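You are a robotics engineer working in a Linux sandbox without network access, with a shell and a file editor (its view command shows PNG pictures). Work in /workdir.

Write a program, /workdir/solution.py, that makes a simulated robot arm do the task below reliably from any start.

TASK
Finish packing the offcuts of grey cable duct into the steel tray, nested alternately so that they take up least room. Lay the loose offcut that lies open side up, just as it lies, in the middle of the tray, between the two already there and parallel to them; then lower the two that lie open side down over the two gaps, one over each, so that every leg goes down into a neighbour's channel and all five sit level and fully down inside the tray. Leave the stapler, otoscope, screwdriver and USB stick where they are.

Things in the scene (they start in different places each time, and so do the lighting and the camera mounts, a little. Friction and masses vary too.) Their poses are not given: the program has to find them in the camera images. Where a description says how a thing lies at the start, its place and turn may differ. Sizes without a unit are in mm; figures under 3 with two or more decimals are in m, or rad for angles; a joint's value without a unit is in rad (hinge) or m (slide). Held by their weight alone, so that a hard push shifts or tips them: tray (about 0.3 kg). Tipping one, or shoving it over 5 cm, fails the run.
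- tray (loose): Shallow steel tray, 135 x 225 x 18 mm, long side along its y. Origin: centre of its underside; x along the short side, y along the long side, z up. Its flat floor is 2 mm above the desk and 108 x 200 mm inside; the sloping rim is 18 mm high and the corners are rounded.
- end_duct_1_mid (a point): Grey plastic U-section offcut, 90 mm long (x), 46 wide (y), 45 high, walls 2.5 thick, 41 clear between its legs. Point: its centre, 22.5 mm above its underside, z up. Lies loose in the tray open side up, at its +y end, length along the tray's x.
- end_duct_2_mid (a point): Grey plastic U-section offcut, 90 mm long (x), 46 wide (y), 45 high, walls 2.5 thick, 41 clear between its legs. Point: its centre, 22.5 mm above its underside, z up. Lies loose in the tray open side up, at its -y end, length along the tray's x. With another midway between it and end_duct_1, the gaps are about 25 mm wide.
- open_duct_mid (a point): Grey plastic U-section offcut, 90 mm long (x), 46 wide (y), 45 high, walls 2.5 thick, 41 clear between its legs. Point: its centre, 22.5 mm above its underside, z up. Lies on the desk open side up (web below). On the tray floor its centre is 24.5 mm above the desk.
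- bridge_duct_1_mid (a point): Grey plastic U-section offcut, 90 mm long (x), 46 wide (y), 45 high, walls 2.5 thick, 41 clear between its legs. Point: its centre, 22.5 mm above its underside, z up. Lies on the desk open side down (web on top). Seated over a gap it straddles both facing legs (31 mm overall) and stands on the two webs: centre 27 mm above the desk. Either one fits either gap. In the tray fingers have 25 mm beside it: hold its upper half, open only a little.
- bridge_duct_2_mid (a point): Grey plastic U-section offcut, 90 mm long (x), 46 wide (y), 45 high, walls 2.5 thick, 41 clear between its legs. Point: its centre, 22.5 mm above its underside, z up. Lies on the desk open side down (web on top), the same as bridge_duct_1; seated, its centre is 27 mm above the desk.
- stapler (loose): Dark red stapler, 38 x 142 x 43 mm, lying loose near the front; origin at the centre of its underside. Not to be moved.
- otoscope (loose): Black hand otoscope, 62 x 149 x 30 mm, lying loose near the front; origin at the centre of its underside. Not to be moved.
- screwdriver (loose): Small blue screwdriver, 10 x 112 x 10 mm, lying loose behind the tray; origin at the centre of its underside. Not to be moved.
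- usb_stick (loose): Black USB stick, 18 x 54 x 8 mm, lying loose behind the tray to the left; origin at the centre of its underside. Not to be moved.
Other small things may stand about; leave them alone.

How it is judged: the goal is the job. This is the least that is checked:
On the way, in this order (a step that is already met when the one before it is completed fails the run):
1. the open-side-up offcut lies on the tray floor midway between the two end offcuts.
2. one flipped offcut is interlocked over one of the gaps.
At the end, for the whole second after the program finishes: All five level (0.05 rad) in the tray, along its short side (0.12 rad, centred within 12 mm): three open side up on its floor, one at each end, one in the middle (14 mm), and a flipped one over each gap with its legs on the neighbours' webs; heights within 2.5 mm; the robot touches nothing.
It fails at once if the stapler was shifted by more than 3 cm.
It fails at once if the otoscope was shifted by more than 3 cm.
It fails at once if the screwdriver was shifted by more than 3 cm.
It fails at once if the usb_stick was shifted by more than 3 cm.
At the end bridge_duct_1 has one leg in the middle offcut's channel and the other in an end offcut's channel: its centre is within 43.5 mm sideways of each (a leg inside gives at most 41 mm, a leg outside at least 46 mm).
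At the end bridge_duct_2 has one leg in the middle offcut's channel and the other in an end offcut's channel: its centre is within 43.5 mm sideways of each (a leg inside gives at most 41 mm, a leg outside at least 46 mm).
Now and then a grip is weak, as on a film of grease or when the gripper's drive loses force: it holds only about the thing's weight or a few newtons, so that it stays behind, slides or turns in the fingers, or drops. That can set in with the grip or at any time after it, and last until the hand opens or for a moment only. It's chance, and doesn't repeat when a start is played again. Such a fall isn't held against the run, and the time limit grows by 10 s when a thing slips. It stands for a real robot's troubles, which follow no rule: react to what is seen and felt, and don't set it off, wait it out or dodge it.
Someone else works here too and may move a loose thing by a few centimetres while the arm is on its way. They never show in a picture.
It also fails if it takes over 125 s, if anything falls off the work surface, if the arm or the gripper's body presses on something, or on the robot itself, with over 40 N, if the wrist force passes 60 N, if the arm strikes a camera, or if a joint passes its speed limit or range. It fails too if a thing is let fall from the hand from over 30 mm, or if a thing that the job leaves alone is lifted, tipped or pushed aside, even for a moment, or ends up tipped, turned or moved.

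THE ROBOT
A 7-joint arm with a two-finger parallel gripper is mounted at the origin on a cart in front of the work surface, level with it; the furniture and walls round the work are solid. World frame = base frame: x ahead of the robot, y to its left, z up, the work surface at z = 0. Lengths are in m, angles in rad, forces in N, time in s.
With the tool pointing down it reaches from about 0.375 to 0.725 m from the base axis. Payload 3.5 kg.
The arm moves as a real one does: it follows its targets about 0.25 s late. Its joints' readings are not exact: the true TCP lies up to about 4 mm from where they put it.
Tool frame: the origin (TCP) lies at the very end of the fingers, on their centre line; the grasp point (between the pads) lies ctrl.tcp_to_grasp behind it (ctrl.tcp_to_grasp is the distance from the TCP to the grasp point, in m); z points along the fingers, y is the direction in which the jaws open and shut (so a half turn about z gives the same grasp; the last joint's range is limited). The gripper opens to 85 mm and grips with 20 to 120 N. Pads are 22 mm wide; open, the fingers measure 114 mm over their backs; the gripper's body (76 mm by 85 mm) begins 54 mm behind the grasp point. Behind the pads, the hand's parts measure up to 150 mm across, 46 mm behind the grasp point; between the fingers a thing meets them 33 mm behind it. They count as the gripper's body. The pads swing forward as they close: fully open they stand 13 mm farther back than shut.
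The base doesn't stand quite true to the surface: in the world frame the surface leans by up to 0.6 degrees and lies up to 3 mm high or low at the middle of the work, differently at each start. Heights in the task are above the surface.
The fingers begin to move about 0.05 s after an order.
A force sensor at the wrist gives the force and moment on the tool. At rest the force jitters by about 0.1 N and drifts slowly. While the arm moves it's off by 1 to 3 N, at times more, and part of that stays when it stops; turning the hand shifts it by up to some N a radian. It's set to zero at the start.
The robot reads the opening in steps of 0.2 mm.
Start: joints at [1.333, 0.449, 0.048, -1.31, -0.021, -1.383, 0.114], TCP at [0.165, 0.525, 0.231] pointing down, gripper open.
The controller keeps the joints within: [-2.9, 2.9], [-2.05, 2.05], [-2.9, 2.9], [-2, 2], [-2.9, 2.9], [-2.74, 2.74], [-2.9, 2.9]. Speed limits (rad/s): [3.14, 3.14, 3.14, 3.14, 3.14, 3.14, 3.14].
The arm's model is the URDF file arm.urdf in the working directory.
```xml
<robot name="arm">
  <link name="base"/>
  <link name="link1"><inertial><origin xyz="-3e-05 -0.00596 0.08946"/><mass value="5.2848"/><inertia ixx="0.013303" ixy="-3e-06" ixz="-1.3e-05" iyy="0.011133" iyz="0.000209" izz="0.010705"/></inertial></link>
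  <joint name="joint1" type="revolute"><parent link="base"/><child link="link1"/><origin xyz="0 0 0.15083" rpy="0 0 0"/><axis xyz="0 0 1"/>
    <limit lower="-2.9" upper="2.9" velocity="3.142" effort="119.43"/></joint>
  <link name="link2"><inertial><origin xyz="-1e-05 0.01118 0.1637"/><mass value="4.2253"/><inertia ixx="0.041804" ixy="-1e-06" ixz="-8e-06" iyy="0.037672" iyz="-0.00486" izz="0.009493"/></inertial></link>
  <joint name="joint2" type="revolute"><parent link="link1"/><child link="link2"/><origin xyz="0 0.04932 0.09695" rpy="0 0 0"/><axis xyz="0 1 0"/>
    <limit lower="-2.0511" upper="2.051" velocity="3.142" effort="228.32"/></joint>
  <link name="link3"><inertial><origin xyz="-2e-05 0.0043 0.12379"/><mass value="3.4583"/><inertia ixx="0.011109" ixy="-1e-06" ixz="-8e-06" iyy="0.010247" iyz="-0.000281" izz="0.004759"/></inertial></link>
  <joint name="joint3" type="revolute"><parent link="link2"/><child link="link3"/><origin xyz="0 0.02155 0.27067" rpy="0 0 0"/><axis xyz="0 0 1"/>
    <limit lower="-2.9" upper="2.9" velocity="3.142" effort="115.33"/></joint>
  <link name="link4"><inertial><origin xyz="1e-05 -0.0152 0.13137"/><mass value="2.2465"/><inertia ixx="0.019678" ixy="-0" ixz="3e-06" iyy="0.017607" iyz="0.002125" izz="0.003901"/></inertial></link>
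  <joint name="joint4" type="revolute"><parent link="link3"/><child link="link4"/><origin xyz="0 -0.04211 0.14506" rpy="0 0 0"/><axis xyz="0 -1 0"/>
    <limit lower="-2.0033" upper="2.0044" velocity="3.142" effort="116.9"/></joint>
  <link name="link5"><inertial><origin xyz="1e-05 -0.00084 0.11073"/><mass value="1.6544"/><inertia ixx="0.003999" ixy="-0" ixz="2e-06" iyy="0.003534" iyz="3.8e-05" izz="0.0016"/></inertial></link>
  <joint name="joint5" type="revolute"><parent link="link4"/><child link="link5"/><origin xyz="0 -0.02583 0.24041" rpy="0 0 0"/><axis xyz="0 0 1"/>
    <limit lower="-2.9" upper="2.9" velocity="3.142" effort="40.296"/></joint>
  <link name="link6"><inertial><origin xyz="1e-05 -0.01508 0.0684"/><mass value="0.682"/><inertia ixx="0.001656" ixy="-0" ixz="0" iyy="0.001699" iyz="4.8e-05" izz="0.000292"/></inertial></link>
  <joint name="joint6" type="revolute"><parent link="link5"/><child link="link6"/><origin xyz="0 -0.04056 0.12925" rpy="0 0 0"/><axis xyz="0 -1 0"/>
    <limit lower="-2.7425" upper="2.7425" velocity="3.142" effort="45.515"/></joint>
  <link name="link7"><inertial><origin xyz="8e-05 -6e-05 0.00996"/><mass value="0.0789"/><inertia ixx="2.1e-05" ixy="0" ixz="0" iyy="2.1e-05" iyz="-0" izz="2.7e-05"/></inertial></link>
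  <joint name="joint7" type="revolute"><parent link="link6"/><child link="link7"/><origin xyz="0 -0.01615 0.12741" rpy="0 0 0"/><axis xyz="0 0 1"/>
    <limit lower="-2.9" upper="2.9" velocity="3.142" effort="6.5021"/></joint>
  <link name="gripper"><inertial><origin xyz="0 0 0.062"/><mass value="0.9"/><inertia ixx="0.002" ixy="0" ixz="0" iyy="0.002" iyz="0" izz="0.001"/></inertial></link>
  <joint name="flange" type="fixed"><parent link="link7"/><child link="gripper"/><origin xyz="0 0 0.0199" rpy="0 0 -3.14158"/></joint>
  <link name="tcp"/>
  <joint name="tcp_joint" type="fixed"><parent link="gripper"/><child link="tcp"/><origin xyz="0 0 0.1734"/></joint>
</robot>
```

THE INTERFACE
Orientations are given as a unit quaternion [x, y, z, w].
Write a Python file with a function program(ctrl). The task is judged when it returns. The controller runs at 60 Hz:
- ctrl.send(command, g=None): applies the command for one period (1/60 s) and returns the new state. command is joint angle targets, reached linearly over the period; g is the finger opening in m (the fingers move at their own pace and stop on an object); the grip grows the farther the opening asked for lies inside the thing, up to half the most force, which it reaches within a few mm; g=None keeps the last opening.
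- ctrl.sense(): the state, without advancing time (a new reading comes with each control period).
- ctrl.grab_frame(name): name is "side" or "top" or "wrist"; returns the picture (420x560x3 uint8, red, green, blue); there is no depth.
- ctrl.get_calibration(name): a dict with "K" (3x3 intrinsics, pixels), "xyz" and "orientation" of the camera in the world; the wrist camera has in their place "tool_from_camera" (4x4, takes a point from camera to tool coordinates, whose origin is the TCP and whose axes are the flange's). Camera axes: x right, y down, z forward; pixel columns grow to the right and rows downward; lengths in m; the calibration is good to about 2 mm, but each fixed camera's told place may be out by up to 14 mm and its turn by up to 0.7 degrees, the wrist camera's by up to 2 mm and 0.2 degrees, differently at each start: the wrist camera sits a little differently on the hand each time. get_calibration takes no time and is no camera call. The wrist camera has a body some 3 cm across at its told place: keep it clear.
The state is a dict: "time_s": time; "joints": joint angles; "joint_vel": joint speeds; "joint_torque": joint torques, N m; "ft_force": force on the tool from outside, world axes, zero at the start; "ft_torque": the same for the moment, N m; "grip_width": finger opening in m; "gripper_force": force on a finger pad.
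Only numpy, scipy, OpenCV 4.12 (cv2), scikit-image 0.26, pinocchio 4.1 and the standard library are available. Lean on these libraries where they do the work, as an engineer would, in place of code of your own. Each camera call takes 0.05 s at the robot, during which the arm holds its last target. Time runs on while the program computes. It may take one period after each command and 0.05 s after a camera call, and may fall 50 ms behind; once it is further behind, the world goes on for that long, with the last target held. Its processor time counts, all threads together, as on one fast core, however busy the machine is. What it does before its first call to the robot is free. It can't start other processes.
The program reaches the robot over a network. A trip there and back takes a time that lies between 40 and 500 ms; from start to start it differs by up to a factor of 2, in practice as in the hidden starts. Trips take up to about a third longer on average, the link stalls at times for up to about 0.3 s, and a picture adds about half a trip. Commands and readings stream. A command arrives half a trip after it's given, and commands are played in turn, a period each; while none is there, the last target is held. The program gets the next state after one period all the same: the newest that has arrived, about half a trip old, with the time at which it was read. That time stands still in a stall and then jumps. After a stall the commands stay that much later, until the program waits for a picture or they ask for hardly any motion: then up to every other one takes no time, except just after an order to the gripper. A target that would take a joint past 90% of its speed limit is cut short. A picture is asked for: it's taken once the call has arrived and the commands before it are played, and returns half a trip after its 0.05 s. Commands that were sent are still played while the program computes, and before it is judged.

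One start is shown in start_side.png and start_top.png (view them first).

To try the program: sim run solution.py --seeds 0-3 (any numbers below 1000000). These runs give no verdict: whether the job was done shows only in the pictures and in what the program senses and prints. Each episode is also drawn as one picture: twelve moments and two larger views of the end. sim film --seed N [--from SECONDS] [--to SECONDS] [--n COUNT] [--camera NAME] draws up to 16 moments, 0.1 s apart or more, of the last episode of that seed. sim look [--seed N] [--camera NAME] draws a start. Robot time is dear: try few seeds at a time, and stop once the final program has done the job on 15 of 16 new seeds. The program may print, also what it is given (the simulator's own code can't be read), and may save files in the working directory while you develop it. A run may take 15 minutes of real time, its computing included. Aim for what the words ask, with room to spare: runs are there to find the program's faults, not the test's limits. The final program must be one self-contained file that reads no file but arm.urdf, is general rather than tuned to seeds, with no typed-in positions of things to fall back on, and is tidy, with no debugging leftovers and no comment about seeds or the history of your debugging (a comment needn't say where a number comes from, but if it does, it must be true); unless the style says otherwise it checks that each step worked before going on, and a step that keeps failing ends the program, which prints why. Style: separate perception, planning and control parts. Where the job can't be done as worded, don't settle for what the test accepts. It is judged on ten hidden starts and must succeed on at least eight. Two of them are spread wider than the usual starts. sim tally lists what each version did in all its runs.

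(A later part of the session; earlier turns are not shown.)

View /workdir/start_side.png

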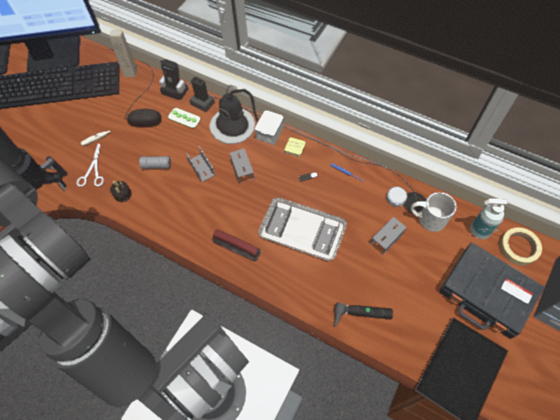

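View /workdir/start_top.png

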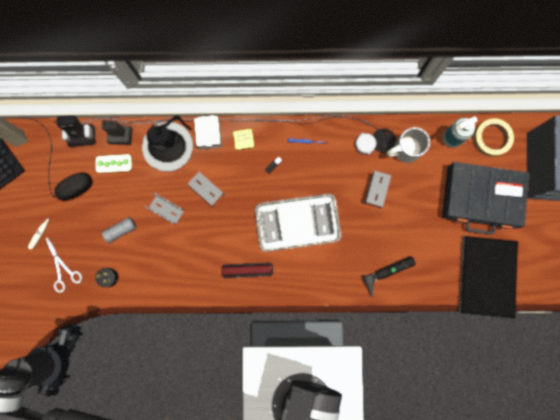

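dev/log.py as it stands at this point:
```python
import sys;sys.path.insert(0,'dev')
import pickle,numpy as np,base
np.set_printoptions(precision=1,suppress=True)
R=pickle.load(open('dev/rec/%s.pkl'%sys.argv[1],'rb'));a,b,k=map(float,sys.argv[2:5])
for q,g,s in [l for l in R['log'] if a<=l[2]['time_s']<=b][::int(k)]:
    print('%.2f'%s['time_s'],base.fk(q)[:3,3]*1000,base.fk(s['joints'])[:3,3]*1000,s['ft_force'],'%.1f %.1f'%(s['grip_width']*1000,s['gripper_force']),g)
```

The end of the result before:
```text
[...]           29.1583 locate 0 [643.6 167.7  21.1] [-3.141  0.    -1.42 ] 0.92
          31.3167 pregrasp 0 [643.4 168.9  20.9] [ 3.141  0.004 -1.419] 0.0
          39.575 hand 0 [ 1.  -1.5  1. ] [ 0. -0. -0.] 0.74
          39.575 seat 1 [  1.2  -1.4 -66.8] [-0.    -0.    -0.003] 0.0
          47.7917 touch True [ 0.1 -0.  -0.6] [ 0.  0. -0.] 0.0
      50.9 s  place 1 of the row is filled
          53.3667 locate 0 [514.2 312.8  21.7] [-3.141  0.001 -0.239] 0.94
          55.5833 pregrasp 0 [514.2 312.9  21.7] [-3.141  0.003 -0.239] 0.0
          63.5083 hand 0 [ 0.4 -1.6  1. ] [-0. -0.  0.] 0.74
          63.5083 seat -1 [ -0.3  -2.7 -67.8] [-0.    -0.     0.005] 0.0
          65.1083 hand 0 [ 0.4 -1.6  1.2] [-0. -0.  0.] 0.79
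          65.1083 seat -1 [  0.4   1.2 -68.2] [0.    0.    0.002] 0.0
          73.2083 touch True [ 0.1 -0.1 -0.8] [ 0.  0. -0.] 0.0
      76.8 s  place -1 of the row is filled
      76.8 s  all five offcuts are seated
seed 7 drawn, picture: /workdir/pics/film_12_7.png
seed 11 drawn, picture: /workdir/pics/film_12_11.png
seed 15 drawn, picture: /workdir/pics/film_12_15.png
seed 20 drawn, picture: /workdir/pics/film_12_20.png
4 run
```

View /workdir/pics/film_12_20.png

```bash
cd /workdir; python dev/log.py 33327 75.5 86 20; python dev/log.py 31728 31.3 40 14
```

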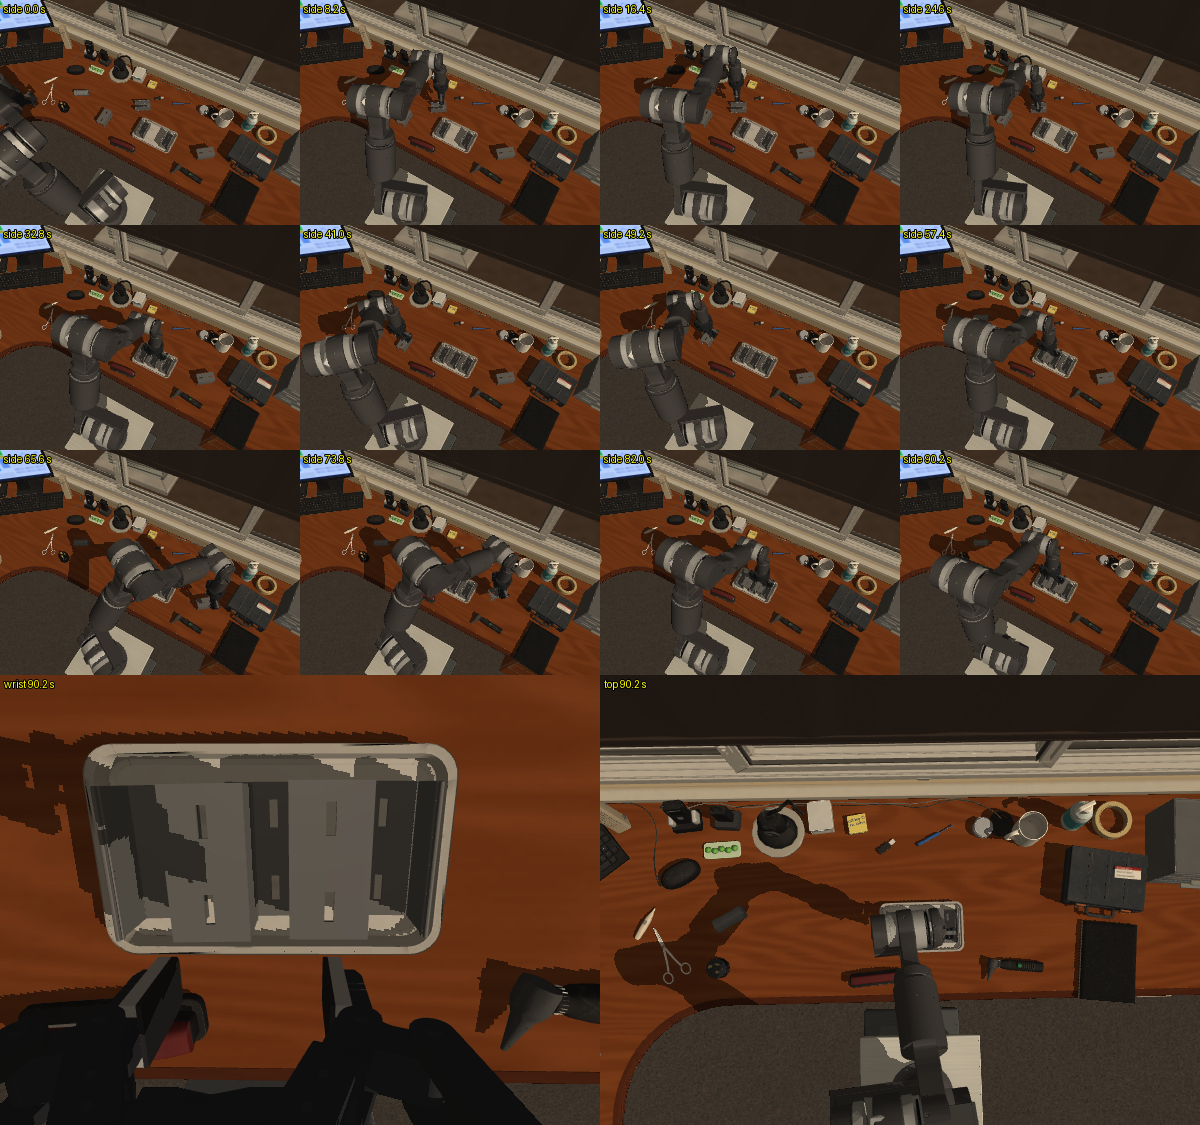

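```text
75.53 [437.4 -46.4  96.1] [437.4 -46.4  96. ] [ 1.1 -0.3 -1. ] 44.8 62.7 None
76.30 [437.8 -44.8  82.8] [437.4 -46.3  96.2] [ 1.2 -0.4 -1. ] 44.8 62.7 None
76.61 [438.  -44.2  76.9] [438.1 -45.9  94.6] [ 1.  -0.1 -0.8] 44.8 62.7 None
76.96 [438.  -44.2  74.5] [438.  -44.4  80.4] [ 1.1 -0.5 -1.4] 44.8 62.7 None
77.31 [438.  -44.2  72.2] [438.  -44.2  76. ] [ 0.7 -0.3 -0.8] 44.8 62.7 None
77.58 [438.  -44.2  69.9] [438.  -44.1  74. ] [ 0.6 -0.4 -0.9] 44.8 62.7 None
77.97 [438.  -44.2  67.5] [438.  -44.2  71.5] [ 1.  -0.3 -0.8] 44.8 62.7 None
78.29 [438.  -44.2  65.2] [438.  -44.2  69.6] [ 0.9 -0.6 -1. ] 44.8 62.7 None
78.65 [438.  -44.2  62.9] [438.  -44.2  67.2] [ 0.9 -0.4 -0.9] 44.8 62.7 None
78.97 [438.  -44.2  60.6] [438.  -44.2  64.9] [ 0.7 -0.3 -0.7] 44.8 62.7 None
79.08 [438.  -44.2  58.2] [438.  -44.2  64.2] [ 0.8 -0.6 -1. ] 44.8 62.7 None
79.62 [438.  -44.2  55.9] [438.  -44.2  60.8] [ 0.8 -0.3 -0.9] 44.8 62.7 None
79.97 [438.  -44.2  53.6] [438.  -44.2  58.8] [ 1.  -0.5 -1. ] 44.8 62.7 None
80.32 [438.  -44.2  51.2] [438.  -44.2  56.4] [ 0.7 -0.3 -0.8] 44.8 62.7 None
80.65 [438.  -44.2  48.9] [438.  -44.2  54.1] [ 0.9 -0.2 -0.7] 44.8 62.7 None
80.98 [438.  -44.2  46.6] [438.  -44.2  51.7] [ 0.9 -0.2 -1. ] 44.8 62.7 None
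81.28 [438.  -44.2  44.2] [438.  -44.3  49.7] [ 0.7 -0.2 -0.9] 44.8 62.7 None
81.64 [438.  -44.2  41.9] [438.  -44.3  47.1] [ 0.8 -0.5 -1. ] 44.8 62.7 None
81.98 [438.  -44.2  39.6] [438.  -44.3  44.8] [ 0.8 -0.5 -0.9] 44.8 62.7 None
82.30 [438.  -44.2  37.2] [438.  -44.3  42.5] [ 1.  -0.4 -1. ] 44.8 62.7 None
82.63 [438.  -44.2  34.9] [438.  -44.3  40.2] [ 1.3 -0.7 -0.9] 44.8 62.7 None
82.96 [438.  -44.2  32.6] [438.  -44.3  37.9] [ 1.  -0.6 -0.7] 44.8 62.7 None
83.29 [438.  -44.2  31.7] [438.  -44.3  35.6] [ 0.9 -0.2 -1.3] 44.8 62.7 None
83.64 [438.  -44.2  30.7] [438.  -44.3  33.2] [ 1.  -0.4 -1.1] 44.8 62.7 None
83.98 [438.  -44.2  29.7] [438.  -44.3  31.9] [ 0.9 -0.4 -0.8] 44.8 62.7 None
84.27 [438.  -44.2  28.7] [438.  -44.3  31. ] [ 1.1 -0.3 -0.9] 44.8 62.7 None
84.63 [438.  -44.2  27.7] [438.  -44.3  30. ] [ 0.7 -0.6 -1.1] 44.8 62.7 None
84.98 [438.  -44.2  27.7] [438.  -44.3  28.9] [ 0.9 -0.4 -0.9] 44.8 62.7 None
85.29 [438.  -44.3  28.7] [438.1 -44.2  28.7] [-0.5  0.  10.2] 44.8 64.0 None
85.62 [438.  -44.3  28.9] [438.  -44.2  28.2] [ 0.9 -0.3 -0.1] 52.1 0.0 None
85.98 [438.  -44.3  56.3] [437.9 -44.2  28.2] [ 0.9 -0.4  0. ] 52.1 0.0 None
31.32 [643.6 167.7  49.6] [643.2 168.9  49.7] [-0.3  0.1  0.6] 56.1 0.0 None
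31.68 [643.5 168.3  45.5] [643.5 167.9  49.7] [-0.3 -0.7  0.3] 56.1 0.0 None
31.90 [643.4 168.8  41.4] [643.6 167.8  49.6] [-0.4 -0.8  0.6] 56.1 0.0 None
32.14 [643.4 168.8  39.8] [643.5 168.1  46.3] [ 0.2 -0.4  0.8] 56.1 0.0 None
32.39 [643.4 168.8  38.2] [643.4 168.7  42.2] [-0.2 -0.5  0.2] 56.1 0.0 None
32.62 [643.4 168.8  36.6] [643.4 168.8  40.3] [-0.1 -0.8  0.4] 56.1 0.0 None
32.86 [643.4 168.8  35. ] [643.4 168.8  38.6] [-0.1 -0.5  0.4] 56.1 0.0 None
33.08 [643.4 168.8  34.4] [643.4 168.8  37.1] [-0.3 -0.6  0.3] 56.1 0.0 None
33.30 [643.4 168.8  34.4] [643.4 168.8  35.6] [-0.1 -0.7  0.6] 56.1 0.0 None
33.55 [643.4 168.8  34. ] [643.4 168.8  34.6] [-0.3 -0.4  0.6] 56.1 0.0 None
33.77 [643.4 168.9  26.9] [643.4 168.8  34.5] [-0.2 -0.4  0.6] 56.1 0.0 None
33.99 [643.4 168.9  21.5] [643.4 168.8  34.1] [-0.3 -0.4  0.6] 56.1 0.0 None
34.24 [643.4 168.9  21.4] [643.4 168.8  29.3] [-0.8 -0.7  0.3] 56.1 0.0 None
34.48 [643.4 168.9  21.4] [643.3 168.8  23.3] [-0.6 -0.8  0.4] 56.1 0.0 None
34.61 [643.4 168.9  21.4] [643.4 168.9  22.2] [-0.3 -0.8  0.5] 56.1 0.0 None
34.97 [643.4 168.9  21.4] [643.4 168.9  21.5] [-0.2 -0.8  0.4] 56.1 0.0 None
35.17 [643.4 168.9  21.4] [642.9 168.7  21.9] [-0.1 -0.4  1. ] 44.6 63.4 None
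35.38 [643.4 168.9  21.9] [642.9 168.7  21.7] [-0.4  0.  11.9] 44.6 64.9 None
35.63 [643.4 168.8  38.4] [642.9 168.7  21.7] [-0.3  0.2 11.8] 44.6 64.9 None
35.87 [643.4 168.7  71.5] [642.9 168.7  21.7] [-0.4  0.1 12. ] 44.6 64.9 None
36.12 [643.5 168.6  91.6] [640.1 167.7  29.6] [-0.9 -0.2 -1.5] 44.6 63.6 None
36.20 [643.5 168.6  92.8] [641.5 168.2  39.6] [-0.4 -0.7 -0.9] 44.6 63.6 None
36.59 [643.5 168.6  92.8] [643.6 169.   83.5] [ 0.1 -0.8 -0.5] 44.6 63.6 None
36.82 [643.5 168.6  92.8] [643.3 168.9  90. ] [-0.3 -0.6 -0.8] 44.6 63.6 None
37.06 [643.5 168.6  92.8] [643.3 168.9  92.2] [-0.3 -0.6 -0.9] 44.6 63.6 None
37.27 [637.5 169.6  92.8] [643.4 168.7  92.7] [-0.1 -0.8 -0.8] 44.6 63.6 None
37.49 [609.1 173.7  92.8] [643.4 168.7  92.8] [-0.1 -0.7 -0.9] 44.6 63.6 None
37.75 [564.9 178.1  92.8] [641.5 168.2  93.7] [ 0.2 -0.7 -0.6] 44.6 63.5 None
37.96 [525.6 180.2  92.8] [625.5 168.3  93.6] [ 0.8 -0.2 -0.4] 44.6 63.5 None
38.23 [507.8 180.5  92.8] [584.1 174.3  94.1] [ 0.7 -1.8  1.3] 44.6 63.5 None
38.45 [506.5 180.5  92.8] [544.  179.3  94.4] [ 0.3 -1.9 -0.7] 44.6 63.4 None
38.68 [506.5 180.5  92.8] [517.1 179.7  94.3] [-0.9 -0.9 -0.3] 44.6 63.4 None
38.90 [506.5 180.5  92.8] [509.1 179.8  93.8] [ 0.3 -0.2 -0.7] 44.6 63.4 None
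39.94 [506.5 180.5  92.8] [506.5 180.5  92.8] [ 0.3 -0.4 -0.8] 44.6 63.4 None
```

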